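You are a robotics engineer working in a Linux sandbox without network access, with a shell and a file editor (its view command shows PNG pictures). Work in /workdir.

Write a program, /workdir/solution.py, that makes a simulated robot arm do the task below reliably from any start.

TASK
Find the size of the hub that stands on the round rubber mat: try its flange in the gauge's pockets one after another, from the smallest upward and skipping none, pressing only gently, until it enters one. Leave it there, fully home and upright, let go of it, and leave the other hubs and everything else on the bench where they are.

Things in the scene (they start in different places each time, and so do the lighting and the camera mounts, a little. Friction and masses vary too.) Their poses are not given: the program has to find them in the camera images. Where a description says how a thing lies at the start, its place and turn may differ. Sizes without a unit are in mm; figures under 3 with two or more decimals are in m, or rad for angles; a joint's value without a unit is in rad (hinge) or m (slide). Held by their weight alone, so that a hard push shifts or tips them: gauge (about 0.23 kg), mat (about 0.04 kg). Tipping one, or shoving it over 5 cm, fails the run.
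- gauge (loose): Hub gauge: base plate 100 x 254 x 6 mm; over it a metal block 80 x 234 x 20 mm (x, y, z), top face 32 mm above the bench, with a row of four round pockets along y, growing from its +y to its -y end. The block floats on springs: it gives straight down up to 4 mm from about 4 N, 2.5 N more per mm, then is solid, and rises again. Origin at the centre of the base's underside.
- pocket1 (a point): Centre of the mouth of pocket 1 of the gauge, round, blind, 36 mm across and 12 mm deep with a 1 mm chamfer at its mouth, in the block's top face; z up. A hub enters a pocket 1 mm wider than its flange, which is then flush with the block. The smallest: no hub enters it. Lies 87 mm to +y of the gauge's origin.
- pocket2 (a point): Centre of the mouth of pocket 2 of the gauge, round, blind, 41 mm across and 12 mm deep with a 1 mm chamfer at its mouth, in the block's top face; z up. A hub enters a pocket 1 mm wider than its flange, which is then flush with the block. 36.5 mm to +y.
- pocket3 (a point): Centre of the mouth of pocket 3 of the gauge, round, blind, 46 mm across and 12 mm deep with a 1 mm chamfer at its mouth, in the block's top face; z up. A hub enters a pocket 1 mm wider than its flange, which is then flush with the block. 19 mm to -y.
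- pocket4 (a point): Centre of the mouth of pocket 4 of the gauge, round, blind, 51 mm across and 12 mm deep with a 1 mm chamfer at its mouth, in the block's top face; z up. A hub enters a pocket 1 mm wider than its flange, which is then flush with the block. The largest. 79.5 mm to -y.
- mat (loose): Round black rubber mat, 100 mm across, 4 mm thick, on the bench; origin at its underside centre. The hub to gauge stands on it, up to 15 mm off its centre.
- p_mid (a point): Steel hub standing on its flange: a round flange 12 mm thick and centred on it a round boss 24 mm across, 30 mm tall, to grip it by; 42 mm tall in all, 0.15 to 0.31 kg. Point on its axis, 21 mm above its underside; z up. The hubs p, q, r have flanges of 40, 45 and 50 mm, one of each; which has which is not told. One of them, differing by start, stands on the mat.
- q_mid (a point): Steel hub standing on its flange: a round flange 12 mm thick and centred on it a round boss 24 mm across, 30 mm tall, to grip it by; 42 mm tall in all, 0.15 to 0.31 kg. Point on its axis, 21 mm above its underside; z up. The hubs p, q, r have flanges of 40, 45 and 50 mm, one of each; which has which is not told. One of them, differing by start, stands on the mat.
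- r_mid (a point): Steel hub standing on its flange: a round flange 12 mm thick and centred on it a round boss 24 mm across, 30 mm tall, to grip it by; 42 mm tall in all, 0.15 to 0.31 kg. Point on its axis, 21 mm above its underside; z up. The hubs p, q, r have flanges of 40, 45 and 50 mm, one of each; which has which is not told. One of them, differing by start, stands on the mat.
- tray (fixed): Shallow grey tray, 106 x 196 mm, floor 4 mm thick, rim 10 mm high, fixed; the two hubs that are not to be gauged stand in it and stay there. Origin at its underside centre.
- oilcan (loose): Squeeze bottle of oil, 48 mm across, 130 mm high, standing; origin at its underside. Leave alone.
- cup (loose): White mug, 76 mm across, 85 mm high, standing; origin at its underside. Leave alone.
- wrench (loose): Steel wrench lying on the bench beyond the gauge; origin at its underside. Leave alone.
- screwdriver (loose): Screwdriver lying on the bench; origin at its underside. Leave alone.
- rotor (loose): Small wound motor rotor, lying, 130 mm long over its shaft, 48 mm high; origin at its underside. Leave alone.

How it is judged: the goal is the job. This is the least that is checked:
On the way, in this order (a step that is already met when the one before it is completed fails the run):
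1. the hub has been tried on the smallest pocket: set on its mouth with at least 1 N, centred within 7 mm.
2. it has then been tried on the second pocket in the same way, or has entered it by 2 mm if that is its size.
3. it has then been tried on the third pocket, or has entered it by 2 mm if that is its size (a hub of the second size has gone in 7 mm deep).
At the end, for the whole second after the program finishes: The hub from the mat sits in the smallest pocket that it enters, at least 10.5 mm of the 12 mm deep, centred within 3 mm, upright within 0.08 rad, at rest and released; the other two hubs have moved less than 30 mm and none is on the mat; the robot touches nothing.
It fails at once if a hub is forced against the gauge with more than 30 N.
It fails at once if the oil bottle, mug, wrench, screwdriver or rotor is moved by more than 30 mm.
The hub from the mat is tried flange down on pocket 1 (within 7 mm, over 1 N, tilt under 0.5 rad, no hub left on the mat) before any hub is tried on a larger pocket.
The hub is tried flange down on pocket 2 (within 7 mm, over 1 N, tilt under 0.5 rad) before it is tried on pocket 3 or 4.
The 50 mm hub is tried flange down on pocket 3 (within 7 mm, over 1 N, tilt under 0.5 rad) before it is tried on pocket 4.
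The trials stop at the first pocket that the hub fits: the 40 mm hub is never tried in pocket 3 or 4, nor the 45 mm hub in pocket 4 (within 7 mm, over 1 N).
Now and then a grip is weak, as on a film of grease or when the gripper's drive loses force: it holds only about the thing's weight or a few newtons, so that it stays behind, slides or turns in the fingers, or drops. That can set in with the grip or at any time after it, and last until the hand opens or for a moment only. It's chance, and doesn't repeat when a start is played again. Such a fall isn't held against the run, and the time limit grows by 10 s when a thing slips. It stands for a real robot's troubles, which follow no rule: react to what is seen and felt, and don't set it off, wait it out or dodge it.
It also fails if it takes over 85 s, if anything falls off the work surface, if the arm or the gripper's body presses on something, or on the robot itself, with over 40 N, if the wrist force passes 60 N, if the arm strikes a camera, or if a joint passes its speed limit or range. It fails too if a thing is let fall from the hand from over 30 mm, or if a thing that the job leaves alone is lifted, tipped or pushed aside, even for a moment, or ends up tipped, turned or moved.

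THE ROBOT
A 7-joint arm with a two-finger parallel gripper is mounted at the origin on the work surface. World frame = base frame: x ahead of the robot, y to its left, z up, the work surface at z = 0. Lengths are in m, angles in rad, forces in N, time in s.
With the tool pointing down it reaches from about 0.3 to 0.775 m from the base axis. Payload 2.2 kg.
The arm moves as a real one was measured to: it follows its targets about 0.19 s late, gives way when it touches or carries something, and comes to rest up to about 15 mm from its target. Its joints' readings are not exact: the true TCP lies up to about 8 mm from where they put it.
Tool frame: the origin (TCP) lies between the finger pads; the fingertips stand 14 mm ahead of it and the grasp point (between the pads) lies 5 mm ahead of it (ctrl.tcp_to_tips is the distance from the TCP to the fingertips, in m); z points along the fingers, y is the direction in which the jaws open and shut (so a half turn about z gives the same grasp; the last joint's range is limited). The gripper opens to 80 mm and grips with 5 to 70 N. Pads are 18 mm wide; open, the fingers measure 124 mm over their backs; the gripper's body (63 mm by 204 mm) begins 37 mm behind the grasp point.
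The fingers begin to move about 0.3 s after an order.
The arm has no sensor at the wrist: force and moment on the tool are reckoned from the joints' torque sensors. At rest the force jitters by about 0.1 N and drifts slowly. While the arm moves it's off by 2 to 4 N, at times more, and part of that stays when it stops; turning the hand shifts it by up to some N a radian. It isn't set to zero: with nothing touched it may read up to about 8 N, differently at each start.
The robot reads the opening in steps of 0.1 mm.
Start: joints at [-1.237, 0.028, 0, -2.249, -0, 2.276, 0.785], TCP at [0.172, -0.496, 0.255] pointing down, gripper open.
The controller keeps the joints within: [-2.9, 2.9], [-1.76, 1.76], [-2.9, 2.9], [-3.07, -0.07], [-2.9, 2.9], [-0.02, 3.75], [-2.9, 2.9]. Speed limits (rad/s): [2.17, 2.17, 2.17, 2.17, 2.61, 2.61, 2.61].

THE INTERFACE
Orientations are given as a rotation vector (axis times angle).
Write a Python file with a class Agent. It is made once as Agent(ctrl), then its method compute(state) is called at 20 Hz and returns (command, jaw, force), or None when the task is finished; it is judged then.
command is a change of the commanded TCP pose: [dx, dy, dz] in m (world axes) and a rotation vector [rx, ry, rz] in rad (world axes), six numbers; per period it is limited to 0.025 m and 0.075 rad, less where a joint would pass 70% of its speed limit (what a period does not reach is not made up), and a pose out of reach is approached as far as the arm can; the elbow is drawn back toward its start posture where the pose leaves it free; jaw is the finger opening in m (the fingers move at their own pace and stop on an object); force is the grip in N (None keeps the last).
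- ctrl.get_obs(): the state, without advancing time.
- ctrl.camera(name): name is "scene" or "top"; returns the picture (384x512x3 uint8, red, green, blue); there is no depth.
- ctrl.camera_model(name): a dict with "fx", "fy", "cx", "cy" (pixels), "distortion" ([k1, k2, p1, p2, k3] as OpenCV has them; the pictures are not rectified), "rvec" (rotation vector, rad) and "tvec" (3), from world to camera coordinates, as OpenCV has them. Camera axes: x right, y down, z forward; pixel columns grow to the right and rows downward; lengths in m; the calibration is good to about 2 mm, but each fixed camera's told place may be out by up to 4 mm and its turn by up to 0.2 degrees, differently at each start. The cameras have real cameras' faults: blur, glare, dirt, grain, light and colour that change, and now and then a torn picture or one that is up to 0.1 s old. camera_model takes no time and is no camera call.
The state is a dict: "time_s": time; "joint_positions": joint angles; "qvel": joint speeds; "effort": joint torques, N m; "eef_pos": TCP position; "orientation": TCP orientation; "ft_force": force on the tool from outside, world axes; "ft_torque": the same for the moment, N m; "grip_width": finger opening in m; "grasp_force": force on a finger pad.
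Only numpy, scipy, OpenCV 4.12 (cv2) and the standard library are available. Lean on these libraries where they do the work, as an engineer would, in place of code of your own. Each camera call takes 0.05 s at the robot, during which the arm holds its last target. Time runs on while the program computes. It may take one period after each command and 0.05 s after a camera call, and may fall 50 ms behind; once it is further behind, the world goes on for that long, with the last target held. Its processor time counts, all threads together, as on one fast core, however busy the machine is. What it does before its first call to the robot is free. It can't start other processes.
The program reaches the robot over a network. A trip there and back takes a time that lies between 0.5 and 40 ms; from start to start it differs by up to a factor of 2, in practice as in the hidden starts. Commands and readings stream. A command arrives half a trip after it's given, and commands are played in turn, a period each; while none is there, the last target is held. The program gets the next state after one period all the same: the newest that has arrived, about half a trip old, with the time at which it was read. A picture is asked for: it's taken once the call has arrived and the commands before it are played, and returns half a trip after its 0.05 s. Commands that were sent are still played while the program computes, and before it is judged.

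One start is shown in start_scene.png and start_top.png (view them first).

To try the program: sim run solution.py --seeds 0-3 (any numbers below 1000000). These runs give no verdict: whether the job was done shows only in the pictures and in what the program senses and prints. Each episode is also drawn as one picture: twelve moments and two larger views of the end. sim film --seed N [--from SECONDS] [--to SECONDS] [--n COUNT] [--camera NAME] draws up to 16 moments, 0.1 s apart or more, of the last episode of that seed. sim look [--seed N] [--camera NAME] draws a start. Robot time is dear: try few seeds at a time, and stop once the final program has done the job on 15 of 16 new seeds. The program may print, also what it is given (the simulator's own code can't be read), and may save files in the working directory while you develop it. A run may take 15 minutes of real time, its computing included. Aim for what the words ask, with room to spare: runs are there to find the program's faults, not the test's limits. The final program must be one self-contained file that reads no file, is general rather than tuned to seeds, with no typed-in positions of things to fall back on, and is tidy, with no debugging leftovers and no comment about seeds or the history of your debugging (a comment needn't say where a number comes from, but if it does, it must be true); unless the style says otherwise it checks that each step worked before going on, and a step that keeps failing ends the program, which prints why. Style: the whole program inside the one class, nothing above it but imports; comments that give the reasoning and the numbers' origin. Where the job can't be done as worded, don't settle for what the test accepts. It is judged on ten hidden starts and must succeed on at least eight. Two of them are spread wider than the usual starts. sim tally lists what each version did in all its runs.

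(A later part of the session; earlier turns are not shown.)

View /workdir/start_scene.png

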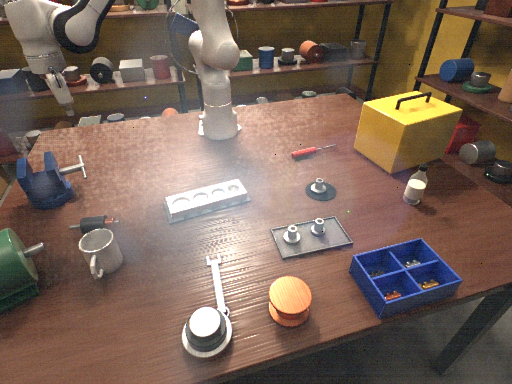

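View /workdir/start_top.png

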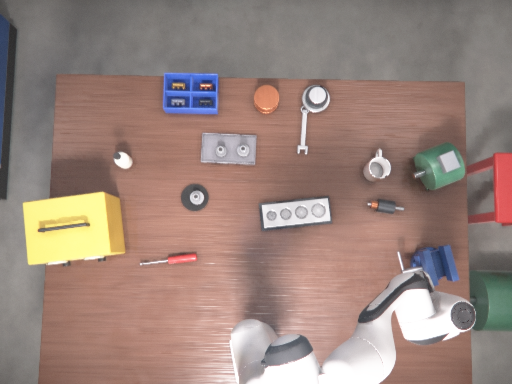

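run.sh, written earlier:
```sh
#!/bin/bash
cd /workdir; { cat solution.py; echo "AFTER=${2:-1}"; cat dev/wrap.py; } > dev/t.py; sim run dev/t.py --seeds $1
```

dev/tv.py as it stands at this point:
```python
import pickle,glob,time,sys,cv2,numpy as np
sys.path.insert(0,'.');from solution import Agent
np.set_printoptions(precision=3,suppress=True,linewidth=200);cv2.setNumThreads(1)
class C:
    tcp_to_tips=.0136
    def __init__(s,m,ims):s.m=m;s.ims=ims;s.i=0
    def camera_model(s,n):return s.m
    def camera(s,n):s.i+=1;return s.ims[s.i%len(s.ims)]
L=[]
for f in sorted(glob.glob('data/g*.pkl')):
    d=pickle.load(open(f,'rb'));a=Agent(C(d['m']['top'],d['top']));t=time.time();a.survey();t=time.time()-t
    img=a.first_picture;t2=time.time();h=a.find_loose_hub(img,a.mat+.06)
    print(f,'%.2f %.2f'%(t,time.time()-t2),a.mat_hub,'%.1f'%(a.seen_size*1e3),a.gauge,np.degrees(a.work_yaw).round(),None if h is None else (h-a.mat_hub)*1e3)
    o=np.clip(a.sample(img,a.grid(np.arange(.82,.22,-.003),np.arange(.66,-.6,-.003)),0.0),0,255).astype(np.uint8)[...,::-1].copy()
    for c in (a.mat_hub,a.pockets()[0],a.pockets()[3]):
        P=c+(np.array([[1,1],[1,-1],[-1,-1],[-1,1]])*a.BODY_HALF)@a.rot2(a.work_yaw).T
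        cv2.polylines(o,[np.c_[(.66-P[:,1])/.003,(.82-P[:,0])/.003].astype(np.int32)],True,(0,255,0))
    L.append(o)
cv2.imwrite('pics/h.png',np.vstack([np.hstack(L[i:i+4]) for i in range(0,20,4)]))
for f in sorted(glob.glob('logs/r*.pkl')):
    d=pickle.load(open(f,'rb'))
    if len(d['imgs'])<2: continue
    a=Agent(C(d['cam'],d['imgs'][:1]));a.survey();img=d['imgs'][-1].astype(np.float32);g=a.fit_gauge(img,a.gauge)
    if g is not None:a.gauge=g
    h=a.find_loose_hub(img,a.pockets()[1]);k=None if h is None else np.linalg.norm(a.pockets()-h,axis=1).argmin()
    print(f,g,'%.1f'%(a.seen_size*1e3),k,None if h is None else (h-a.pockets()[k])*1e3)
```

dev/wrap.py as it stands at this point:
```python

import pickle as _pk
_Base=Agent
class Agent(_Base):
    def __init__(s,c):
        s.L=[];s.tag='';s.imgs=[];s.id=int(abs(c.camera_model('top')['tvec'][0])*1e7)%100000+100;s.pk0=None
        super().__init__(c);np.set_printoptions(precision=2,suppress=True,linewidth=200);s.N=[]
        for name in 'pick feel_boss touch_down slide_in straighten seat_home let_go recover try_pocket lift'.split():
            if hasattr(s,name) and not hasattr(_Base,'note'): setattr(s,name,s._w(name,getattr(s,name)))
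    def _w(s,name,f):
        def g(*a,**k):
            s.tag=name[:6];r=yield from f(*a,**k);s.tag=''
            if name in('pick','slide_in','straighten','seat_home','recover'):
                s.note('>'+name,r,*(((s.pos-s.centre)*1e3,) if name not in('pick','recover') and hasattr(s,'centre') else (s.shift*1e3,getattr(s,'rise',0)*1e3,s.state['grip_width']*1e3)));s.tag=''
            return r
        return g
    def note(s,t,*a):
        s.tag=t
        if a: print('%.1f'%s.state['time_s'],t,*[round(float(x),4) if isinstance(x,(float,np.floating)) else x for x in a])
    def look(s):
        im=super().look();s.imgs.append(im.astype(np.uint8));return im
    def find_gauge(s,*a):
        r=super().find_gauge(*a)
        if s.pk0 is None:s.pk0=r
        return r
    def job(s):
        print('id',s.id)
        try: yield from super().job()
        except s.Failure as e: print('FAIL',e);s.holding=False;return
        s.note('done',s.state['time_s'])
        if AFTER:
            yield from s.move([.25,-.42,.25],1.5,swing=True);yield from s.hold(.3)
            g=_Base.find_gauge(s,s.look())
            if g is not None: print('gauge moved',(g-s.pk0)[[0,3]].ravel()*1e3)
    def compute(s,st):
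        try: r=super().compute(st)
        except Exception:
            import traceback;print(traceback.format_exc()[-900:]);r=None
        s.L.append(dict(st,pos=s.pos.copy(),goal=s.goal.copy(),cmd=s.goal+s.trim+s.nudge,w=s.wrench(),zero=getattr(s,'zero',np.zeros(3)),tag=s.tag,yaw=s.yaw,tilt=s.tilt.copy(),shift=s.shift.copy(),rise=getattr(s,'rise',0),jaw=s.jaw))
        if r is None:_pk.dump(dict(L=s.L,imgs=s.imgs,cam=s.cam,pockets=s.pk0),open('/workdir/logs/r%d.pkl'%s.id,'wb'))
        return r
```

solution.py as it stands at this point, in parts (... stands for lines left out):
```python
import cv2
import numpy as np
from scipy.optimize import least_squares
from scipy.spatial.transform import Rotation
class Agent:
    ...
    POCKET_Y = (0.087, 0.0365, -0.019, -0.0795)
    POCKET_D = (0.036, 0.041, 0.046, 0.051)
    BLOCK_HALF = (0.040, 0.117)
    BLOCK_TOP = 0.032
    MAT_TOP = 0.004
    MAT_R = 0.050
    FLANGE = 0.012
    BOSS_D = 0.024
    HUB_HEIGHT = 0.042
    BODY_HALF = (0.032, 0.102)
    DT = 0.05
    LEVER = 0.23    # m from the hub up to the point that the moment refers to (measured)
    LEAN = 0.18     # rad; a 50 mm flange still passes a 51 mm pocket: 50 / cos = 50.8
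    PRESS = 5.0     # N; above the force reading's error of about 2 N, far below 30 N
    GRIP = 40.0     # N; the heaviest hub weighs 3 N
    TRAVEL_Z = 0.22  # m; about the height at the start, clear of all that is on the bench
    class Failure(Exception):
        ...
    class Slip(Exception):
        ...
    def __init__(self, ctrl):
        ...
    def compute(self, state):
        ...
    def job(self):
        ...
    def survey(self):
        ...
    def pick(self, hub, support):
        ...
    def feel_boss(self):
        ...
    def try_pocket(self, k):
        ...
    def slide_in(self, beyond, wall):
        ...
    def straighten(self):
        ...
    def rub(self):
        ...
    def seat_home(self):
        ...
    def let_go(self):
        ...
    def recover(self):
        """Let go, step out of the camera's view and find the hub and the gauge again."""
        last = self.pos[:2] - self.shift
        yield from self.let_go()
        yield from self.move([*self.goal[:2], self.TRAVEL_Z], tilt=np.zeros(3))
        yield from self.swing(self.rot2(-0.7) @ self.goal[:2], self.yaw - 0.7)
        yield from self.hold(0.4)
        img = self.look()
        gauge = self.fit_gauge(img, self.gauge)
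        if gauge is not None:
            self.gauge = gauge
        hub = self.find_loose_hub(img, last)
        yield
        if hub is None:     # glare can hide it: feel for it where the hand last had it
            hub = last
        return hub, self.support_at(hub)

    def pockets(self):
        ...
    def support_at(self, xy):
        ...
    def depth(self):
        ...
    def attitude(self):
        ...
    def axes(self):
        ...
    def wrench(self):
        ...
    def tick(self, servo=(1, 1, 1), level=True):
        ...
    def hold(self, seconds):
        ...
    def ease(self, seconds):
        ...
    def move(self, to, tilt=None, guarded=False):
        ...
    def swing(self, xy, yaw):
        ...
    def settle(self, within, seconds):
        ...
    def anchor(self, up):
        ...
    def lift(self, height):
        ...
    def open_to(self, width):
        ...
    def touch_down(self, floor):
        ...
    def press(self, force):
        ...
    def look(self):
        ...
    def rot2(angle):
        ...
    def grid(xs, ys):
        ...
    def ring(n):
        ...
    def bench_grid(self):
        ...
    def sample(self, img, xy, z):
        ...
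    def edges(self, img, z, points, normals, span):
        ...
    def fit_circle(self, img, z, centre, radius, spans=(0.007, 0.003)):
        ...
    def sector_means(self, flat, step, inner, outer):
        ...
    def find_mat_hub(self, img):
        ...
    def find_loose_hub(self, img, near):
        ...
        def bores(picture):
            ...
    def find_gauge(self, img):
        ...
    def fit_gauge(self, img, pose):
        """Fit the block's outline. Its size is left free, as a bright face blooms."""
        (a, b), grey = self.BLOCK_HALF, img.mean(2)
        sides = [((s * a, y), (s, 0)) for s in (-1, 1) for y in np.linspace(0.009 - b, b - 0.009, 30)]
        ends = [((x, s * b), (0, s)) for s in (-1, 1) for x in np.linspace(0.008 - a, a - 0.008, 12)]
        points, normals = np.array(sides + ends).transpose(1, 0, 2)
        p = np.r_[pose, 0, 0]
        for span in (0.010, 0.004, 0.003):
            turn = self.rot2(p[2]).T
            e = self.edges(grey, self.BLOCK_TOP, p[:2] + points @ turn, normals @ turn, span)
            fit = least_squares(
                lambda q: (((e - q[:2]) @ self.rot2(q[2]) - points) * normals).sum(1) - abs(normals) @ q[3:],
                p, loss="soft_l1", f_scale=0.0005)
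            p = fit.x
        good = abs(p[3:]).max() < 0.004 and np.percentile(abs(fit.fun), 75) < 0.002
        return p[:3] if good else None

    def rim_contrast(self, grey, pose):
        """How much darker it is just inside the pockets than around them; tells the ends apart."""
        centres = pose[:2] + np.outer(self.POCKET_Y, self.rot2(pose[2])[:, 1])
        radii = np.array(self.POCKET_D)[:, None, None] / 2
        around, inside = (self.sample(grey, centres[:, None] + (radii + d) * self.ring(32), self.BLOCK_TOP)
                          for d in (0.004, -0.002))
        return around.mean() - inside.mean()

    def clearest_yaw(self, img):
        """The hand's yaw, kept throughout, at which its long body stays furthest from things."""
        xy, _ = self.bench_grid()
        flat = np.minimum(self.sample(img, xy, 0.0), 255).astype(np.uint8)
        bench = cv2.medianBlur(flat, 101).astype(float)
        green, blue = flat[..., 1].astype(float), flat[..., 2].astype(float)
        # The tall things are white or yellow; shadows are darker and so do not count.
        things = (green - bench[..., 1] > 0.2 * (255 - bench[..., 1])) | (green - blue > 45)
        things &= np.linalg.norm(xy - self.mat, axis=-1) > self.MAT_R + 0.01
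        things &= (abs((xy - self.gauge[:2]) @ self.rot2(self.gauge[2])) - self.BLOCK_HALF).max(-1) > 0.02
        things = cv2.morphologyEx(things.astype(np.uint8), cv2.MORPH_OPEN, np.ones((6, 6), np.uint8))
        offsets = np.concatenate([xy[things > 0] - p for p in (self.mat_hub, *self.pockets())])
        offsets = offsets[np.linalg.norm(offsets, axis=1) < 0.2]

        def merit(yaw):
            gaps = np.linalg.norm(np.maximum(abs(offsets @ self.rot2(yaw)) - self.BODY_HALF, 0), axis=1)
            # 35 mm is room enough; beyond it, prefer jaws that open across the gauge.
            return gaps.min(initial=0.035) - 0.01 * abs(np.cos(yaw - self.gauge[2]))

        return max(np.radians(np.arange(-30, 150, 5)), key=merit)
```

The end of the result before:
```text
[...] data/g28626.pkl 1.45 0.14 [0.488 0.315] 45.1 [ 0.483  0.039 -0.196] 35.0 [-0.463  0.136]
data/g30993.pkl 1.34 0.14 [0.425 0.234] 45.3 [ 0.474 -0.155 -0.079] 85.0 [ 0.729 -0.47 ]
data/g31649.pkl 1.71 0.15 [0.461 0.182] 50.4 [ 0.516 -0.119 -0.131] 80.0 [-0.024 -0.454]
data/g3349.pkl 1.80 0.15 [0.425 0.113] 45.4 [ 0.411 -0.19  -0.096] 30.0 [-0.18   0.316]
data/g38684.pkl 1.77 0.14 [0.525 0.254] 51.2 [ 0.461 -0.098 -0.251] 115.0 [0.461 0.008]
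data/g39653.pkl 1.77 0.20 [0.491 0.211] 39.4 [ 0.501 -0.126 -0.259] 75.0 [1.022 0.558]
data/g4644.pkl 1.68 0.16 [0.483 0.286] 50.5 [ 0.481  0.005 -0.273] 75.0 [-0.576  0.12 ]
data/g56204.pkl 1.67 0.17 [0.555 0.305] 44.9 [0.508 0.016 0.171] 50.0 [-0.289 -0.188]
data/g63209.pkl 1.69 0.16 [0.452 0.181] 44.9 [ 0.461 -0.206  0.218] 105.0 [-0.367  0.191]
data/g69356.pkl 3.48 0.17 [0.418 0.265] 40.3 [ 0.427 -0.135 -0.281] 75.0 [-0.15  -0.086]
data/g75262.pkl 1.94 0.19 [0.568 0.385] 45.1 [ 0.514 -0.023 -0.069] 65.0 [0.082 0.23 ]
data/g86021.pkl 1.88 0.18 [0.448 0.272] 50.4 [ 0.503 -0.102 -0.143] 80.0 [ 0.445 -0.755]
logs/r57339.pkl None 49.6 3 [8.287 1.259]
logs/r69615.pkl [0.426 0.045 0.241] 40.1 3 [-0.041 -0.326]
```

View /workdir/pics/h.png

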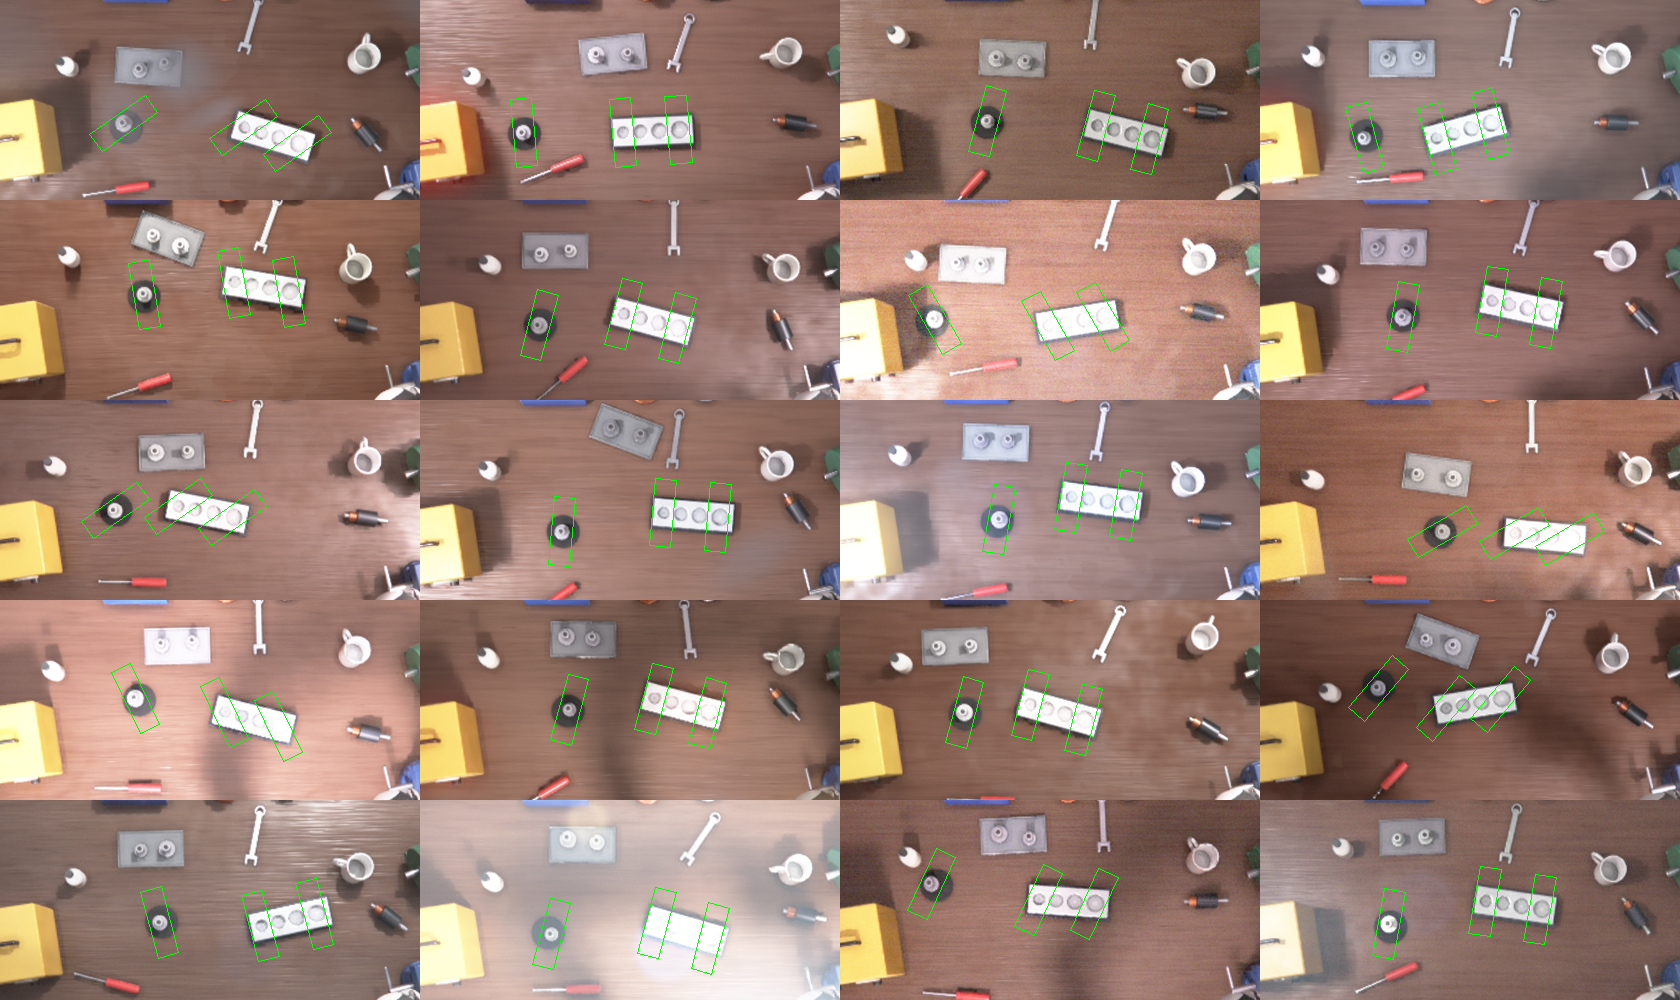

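```bash
cd /workdir; python3 - <<'E'
s=open('solution.py').read()
a=s.index('    def clearest_yaw');b=s.index('        def merit(yaw):')
s=s[:a]+'''    def tall_things(self, img):
        """Bench points covered by something white (bottle, mug) or yellow (toolbox)."""
        xy, _ = self.bench_grid()
        flat = np.minimum(self.sample(img, xy, 0.0), 255).astype(np.uint8)
        bench = cv2.medianBlur(flat, 101).astype(float)
        gain = flat - bench

        def morph(mask, operation, size):
            disc = cv2.getStructuringElement(cv2.MORPH_ELLIPSE, (round(size / 0.004) | 1,) * 2)
            return cv2.morphologyEx(mask.astype(np.uint8), operation, disc) > 0

        white = morph(gain[..., 2] > 0.3 * (255 - bench[..., 2]), cv2.MORPH_OPEN, 0.02)
        white &= np.linalg.norm(xy - self.mat, axis=-1) > self.MAT_R + 0.01
        white &= (abs((xy - self.gauge[:2]) @ self.rot2(self.gauge[2])) - self.BLOCK_HALF).max(-1) > 0.02
        # Pale patches wider than the mug are the shallow tray or glare.
        wide = morph(morph(white, cv2.MORPH_CLOSE, 0.035), cv2.MORPH_OPEN, 0.095)
        white &= ~morph(wide, cv2.MORPH_DILATE, 0.06)
        return xy[white | morph(gain[..., 1] - gain[..., 2] > 25, cv2.MORPH_OPEN, 0.035)]

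    def clearest_yaw(self, img):
        """The hand's yaw, kept throughout, at which its long body stays clear of tall things."""
        things = self.tall_things(img)
        offsets = np.concatenate([things - p for p in (self.mat_hub, *self.pockets())])
        offsets = offsets[np.linalg.norm(offsets, axis=1) < 0.2]

'''+s[b:]
s=s.replace('''        gauge = self.fit_gauge(img, self.gauge)
        if gauge is not None:
            self.gauge = gauge
''','''        gauge = self.fit_gauge(img, self.gauge)
        if gauge is not None:
            self.gauge = gauge
''').replace("for span in (0.010, 0.004, 0.003):","for span in (0.018, 0.008, 0.004, 0.003):")
open('solution.py','w').write(s)
t=open('dev/tv.py').read()
t=t.replace("    L.append(o)","    P=a.tall_things(img)\n    for p in P: cv2.circle(o,(int((.66-p[1])/.003),int((.82-p[0])/.003)),0,(255,0,0))\n    L.append(o)")
open('dev/tv.py','w').write(t)
E
python3 dev/tv.py
```

View /workdir/pics/h.png

```text
data/g00.pkl 1.42 0.15 [0.45  0.288] 49.6 [ 0.412 -0.155 -0.292] 75.0 [ 0.063 -0.463]
data/g01.pkl 1.30 0.15 [0.423 0.349] 44.9 [ 0.427 -0.036  0.048] 95.0 [-1.248 -0.671]
data/g02.pkl 1.31 0.14 [0.456 0.217] 40.6 [ 0.422 -0.192 -0.244] 75.0 [-0.016  0.151]
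data/g03.pkl 1.32 0.14 [0.406 0.346] 40.1 [0.428 0.045 0.271] 105.0 [ 0.585 -0.211]
data/g15243.pkl 1.29 0.15 [0.536 0.227] 45.3 [ 0.556 -0.128 -0.163] 30.0 [-0.843  0.194]
data/g17254.pkl 1.31 0.14 [0.444 0.302] 49.7 [ 0.456 -0.035 -0.262] 75.0 [-0.245 -0.154]
data/g19243.pkl 1.33 0.14 [0.462 0.375] 51.8 [ 0.457 -0.05   0.165] 100.0 [-0.097 -0.61 ]
data/g25751.pkl 1.32 0.14 [0.468 0.231] 50.4 [ 0.498 -0.12  -0.212] 80.0 [ 0.246 -0.225]
data/g28626.pkl 1.32 0.14 [0.488 0.315] 45.1 [ 0.483  0.039 -0.195] 80.0 [-0.463  0.136]
data/g30993.pkl 1.34 0.14 [0.425 0.234] 45.3 [ 0.474 -0.155 -0.079] 85.0 [ 0.729 -0.47 ]
data/g31649.pkl 1.31 0.14 [0.461 0.182] 50.4 [ 0.516 -0.119 -0.131] 80.0 [-0.024 -0.454]
data/g3349.pkl 1.38 0.14 [0.425 0.113] 45.4 [ 0.411 -0.19  -0.096] 85.0 [-0.18   0.316]
data/g38684.pkl 1.30 0.15 [0.525 0.254] 51.2 [ 0.461 -0.098 -0.251] 75.0 [0.461 0.008]
data/g39653.pkl 1.38 0.16 [0.491 0.211] 39.4 [ 0.501 -0.126 -0.259] 75.0 [1.022 0.558]
data/g4644.pkl 1.40 0.14 [0.483 0.286] 50.5 [ 0.481  0.005 -0.273] 75.0 [-0.576  0.12 ]
data/g56204.pkl 1.29 0.14 [0.555 0.305] 44.9 [0.509 0.016 0.171] 100.0 [-0.289 -0.188]
data/g63209.pkl 1.42 0.19 [0.452 0.181] 44.9 [ 0.461 -0.206  0.219] 105.0 [-0.367  0.191]
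data/g69356.pkl 1.83 0.14 [0.418 0.265] 40.3 [ 0.427 -0.135 -0.281] 75.0 [-0.15  -0.086]
data/g75262.pkl 1.42 0.14 [0.568 0.385] 45.1 [ 0.514 -0.023 -0.069] 55.0 [0.082 0.23 ]
data/g86021.pkl 1.32 0.14 [0.448 0.272] 50.4 [ 0.503 -0.102 -0.143] 80.0 [ 0.445 -0.755]
logs/r57339.pkl [ 0.426 -0.157 -0.372] 49.6 3 [0.342 1.719]
logs/r69615.pkl [0.426 0.045 0.241] 40.1 3 [-0.037 -0.372]
```

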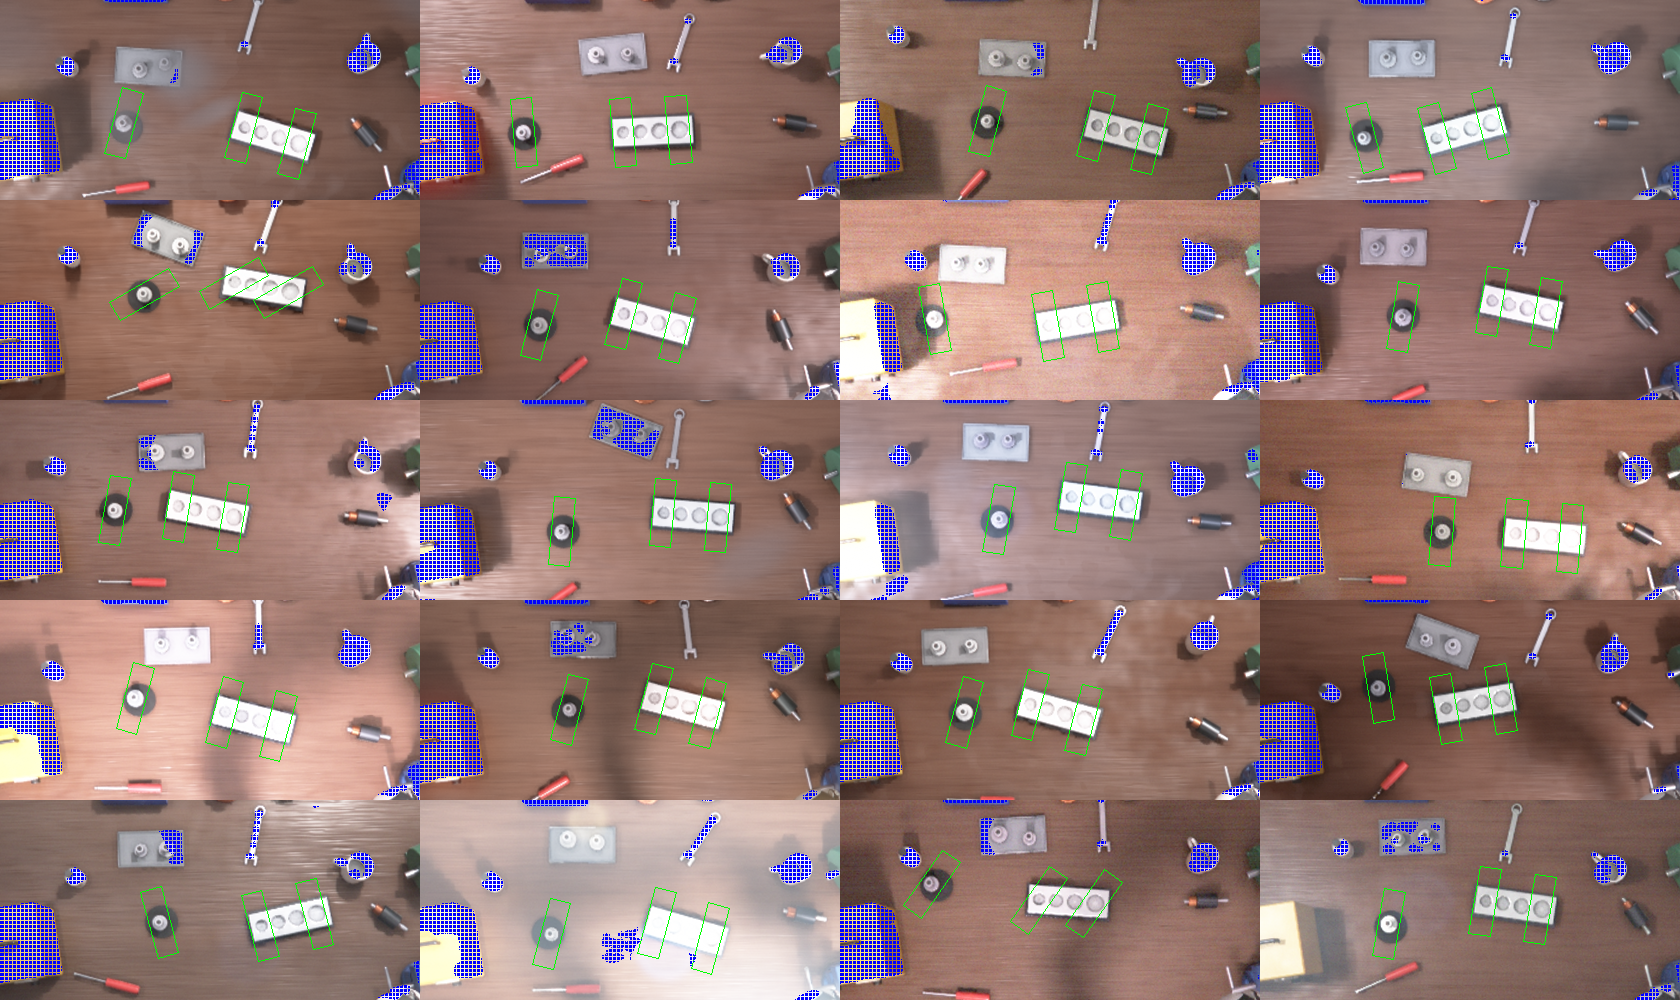

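```bash
cd /workdir; python3 - <<'E'
s=open('solution.py').read()
a=s.index('        offsets = np.concatenate([things')
s=s[:a]+'''        things = things[np.linalg.norm(things[:, None] - [self.mat_hub, self.gauge[:2]], axis=2).min(1) < 0.25]

        def room(spots, yaw):
            local = (things[:, None] - spots) @ self.rot2(yaw)
            gaps = np.linalg.norm(np.maximum(abs(local) - self.BODY_HALF, 0), axis=-1)
            return gaps.min(initial=0.030)      # 30 mm is room enough

        # Other things being equal the jaws open across the gauge, where the block is whole.
        return max(np.radians(np.arange(-30, 150, 5)),
                   key=lambda yaw: room([self.mat_hub], yaw) + room(self.pockets(), yaw)
                   - 0.015 * abs(np.cos(yaw - self.gauge[2])))
'''
open('solution.py','w').write(s)
w=open('dev/wrap.py').read()
w=w.replace("straighten seat_home let_go","straighten rub seat_home let_go").replace("'straighten','seat_home'","'straighten','rub','seat_home','touch_down'").replace("(g-s.pk0)[[0,3]].ravel()*1e3","(s._pk(g)-s._pk(s.pk0))[[0,3]].ravel()*1e3,'hub-pocket',s._hp(g)").replace("pockets=s.pk0","pockets=s._pk(s.pk0)")
w=w.replace("    def job(s):","""    def _pk(s,g): return g[:2]+np.outer(s.POCKET_Y,s.rot2(g[2])[:,1])
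    def _hp(s,g):
        s.gauge=g;h=s.find_loose_hub(s.imgs[-1].astype(np.float32),g[:2])
        if h is None: return None
        k=np.linalg.norm(s._pk(g)-h,axis=1).argmin();return int(k+1),(h-s._pk(g)[k])*1e3
    def survey(s):
        super().survey();print('size %.1f yaw %.0f'%(s.seen_size*1e3,np.degrees(s.work_yaw)),s.mat_hub,s.gauge)
    def job(s):""").replace("(((s.pos-s.centre)*1e3,)","((np.array([*s.axes(),[0,0,1]])@(s.pos-s.centre)*1e3,)")
open('dev/wrap.py','w').write(w)
E
./run.sh 0-3
```

```text
seed 0: ran (44.93 s, 1.57 s of it while the program computed)
  peaks (forces smoothed over 0.04 s; joint_speed as a share of its limit): {'wrist_N': 6.11, 'joint_speed': 0.29}
  printed:
    id 57339
    size 49.6 yaw 75 [0.45 0.29] [ 0.41 -0.15 -0.29]
    11.8 >touch_down True [0. 0.] 0.0 28.0
    12.4 >pick None [-0.21 -2.35] 4.2723 23.2
    17.1 >touch_down True [-5.89 -0.68  2.06]
    19.4 >slide_in None [ 3.81 -3.9   1.24]
    21.1 >straighten None [ 1.25 -3.41 -0.96]
    21.4 >rub None [-0.95 -1.11 -1.03]
    24.7 >touch_down True [-5.53 -0.85  1.43]
    24.8 >slide_in None [-4.82 -0.88  1.22]
    26.5 >straighten None [-15.35   0.65  -0.83]
    27.2 >rub None [-1.56 -1.13 -0.63]
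    30.6 >touch_down True [-5.09 -1.19  0.87]
    32.3 >slide_in None [ 2.64 -4.68 -0.9 ]
    34.0 >straighten None [-3.56 -6.23 -1.31]
    34.9 >rub None [-1.86  0.33 -0.86]
    38.4 >touch_down True [-4.88 -2.21 -0.36]
    39.5 >slide_in None [ 0.01 -3.78 -4.54]
    41.2 >straighten None [ -1.88  -0.58 -13.13]
    41.9 >seat_home None [ -3.9   -0.   -13.96]
    The hub is home in pocket 4: its flange is 50 mm.
    43.6 done 43.6167
    Traceback (most recent call last):
      File "/workdir/dev/t.py", line 659, in compute
        try: r=super().compute(st)
               ~~~~~~~~~~~~~~~^^^^
      File "/workdir/dev/t.py", line 71, in compute
        next(self.steps)
        ~~~~^^^^^^^^^^^^
      File "/workdir/dev/t.py", line 655, in job
        yield from s.move([.25,-.42,.25],1.5,swing=True);yield from s.hold(.3)
                   ~~~~~~^^^^^^^^^^^^^^^^^^^^^^^^^^^^^^^
    TypeError: Agent.move() got an unexpected keyword argument 'swing'
seed 1: ran (31.85 s, 1.54 s of it while the program computed)
  peaks (forces smoothed over 0.04 s; joint_speed as a share of its limit): {'wrist_N': 5.56, 'joint_speed': 0.27}
  printed:
    id 69615
    size 40.1 yaw 105 [0.41 0.35] [0.43 0.05 0.27]
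    12.3 >touch_down True [0. 0.] 0.0 28.0
    12.9 >pick None [6.94 1.11] 4.3533 23.2
    17.7 >touch_down True [-6.4  -0.95 -0.3 ]
    19.1 >slide_in None [ 1.56 -1.99 -1.28]
    20.8 >straighten None [-2.54 -3.19 -1.6 ]
    21.7 >rub None [-1.89  0.42 -0.9 ]
    25.2 >touch_down True [-4.95 -0.67 -1.05]
    26.4 >slide_in None [ 1.93 -2.69 -4.17]
    28.1 >straighten None [  1.67  -2.07 -12.71]
    28.8 >seat_home None [  0.01  -2.06 -13.44]
    The hub is home in pocket 2: its flange is 40 mm.
    30.5 done 30.5417
    Traceback (most recent call last):
      File "/workdir/dev/t.py", line 659, in compute
        try: r=super().compute(st)
               ~~~~~~~~~~~~~~~^^^^
      File "/workdir/dev/t.py", line 71, in compute
        next(self.steps)
        ~~~~^^^^^^^^^^^^
      File "/workdir/dev/t.py", line 655, in job
        yield from s.move([.25,-.42,.25],1.5,swing=True);yield from s.hold(.3)
                   ~~~~~~^^^^^^^^^^^^^^^^^^^^^^^^^^^^^^^
    TypeError: Agent.move() got an unexpected keyword argument 'swing'
seed 2: ran (30.34 s, 1.57 s of it while the program computed)
  peaks (forces smoothed over 0.04 s; joint_speed as a share of its limit): {'wrist_N': 7.72, 'joint_speed': 0.27}
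  printed:
    id 46787
    size 40.6 yaw 75 [0.46 0.22] [ 0.42 -0.19 -0.24]
    11.3 >touch_down True [0. 0.] 0.0 28.0
    11.9 >pick None [-2.17 -1.15] 3.8579 23.2
    16.6 >touch_down True [-5.81 -0.7   0.97]
    17.7 >slide_in None [-5.1  -1.59 -0.46]
    19.4 >straighten None [-11.12  -1.9   -1.45]
    20.3 >rub None [-1.45 -0.51 -1.34]
    23.7 >touch_down True [-4.83 -1.14  0.17]
    24.9 >slide_in None [-0.09 -4.48 -4.79]
    26.6 >straighten None [  0.26  -3.41 -13.09]
    27.3 >seat_home None [ -1.83  -3.39 -14.05]
    The hub is home in pocket 2: its flange is 40 mm.
    29.0 done 29.0333
    Traceback (most recent call last):
      File "/workdir/dev/t.py", line 659, in compute
        try: r=super().compute(st)
               ~~~~~~~~~~~~~~~^^^^
      File "/workdir/dev/t.py", line 71, in compute
        next(self.steps)
        ~~~~^^^^^^^^^^^^
      File "/workdir/dev/t.py", line 655, in job
        yield from s.move([.25,-.42,.25],1.5,swing=True);yield from s.hold(.3)
                   ~~~~~~^^^^^^^^^^^^^^^^^^^^^^^^^^^^^^^
    TypeError: Agent.move() got an unexpected keyword argument 'swing'
seed 3: ran (39.58 s, 1.61 s of it while the program computed)
  peaks (forces smoothed over 0.04 s; joint_speed as a share of its limit): {'wrist_N': 5.93, 'joint_speed': 0.28}
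  printed:
    id 69350
    size 44.9 yaw 95 [0.42 0.35] [ 0.43 -0.04  0.05]
    12.0 >touch_down True [0. 0.] 0.0 28.0
    12.6 >pick None [ 3.91 -0.4 ] 4.4691 23.2
    17.6 >touch_down True [-6.51 -0.8   0.39]
    19.0 >slide_in None [ 0.23 -1.28 -0.38]
    20.7 >straighten None [-4.51 -1.11 -1.64]
    21.6 >rub None [-1.87  0.57 -0.92]
    25.1 >touch_down True [-4.84 -0.8  -0.31]
    26.8 >slide_in None [ 1.99 -2.23 -2.02]
    28.5 >straighten None [-2.56 -3.06 -1.9 ]
    29.5 >rub None [-1.92 -0.51 -1.69]
    32.9 >touch_down True [-5.53 -0.69 -1.05]
    34.2 >slide_in None [ 1.88 -2.51 -4.82]
    35.9 >straighten None [  2.12  -1.51 -12.8 ]
    36.6 >seat_home None [  0.87  -1.36 -13.36]
    The hub is home in pocket 3: its flange is 45 mm.
    38.3 done 38.275
    Traceback (most recent call last):
      File "/workdir/dev/t.py", line 659, in compute
        try: r=super().compute(st)
               ~~~~~~~~~~~~~~~^^^^
      File "/workdir/dev/t.py", line 71, in compute
        next(self.steps)
        ~~~~^^^^^^^^^^^^
      File "/workdir/dev/t.py", line 655, in job
        yield from s.move([.25,-.42,.25],1.5,swing=True);yield from s.hold(.3)
                   ~~~~~~^^^^^^^^^^^^^^^^^^^^^^^^^^^^^^^
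    TypeError: Agent.move() got an unexpected keyword argument 'swing'
seed 0 drawn, picture: /workdir/pics/film_27_0.png
seed 1 drawn, picture: /workdir/pics/film_27_1.png
seed 2 drawn, picture: /workdir/pics/film_27_2.png
seed 3 drawn, picture: /workdir/pics/film_27_3.png
4 run
```

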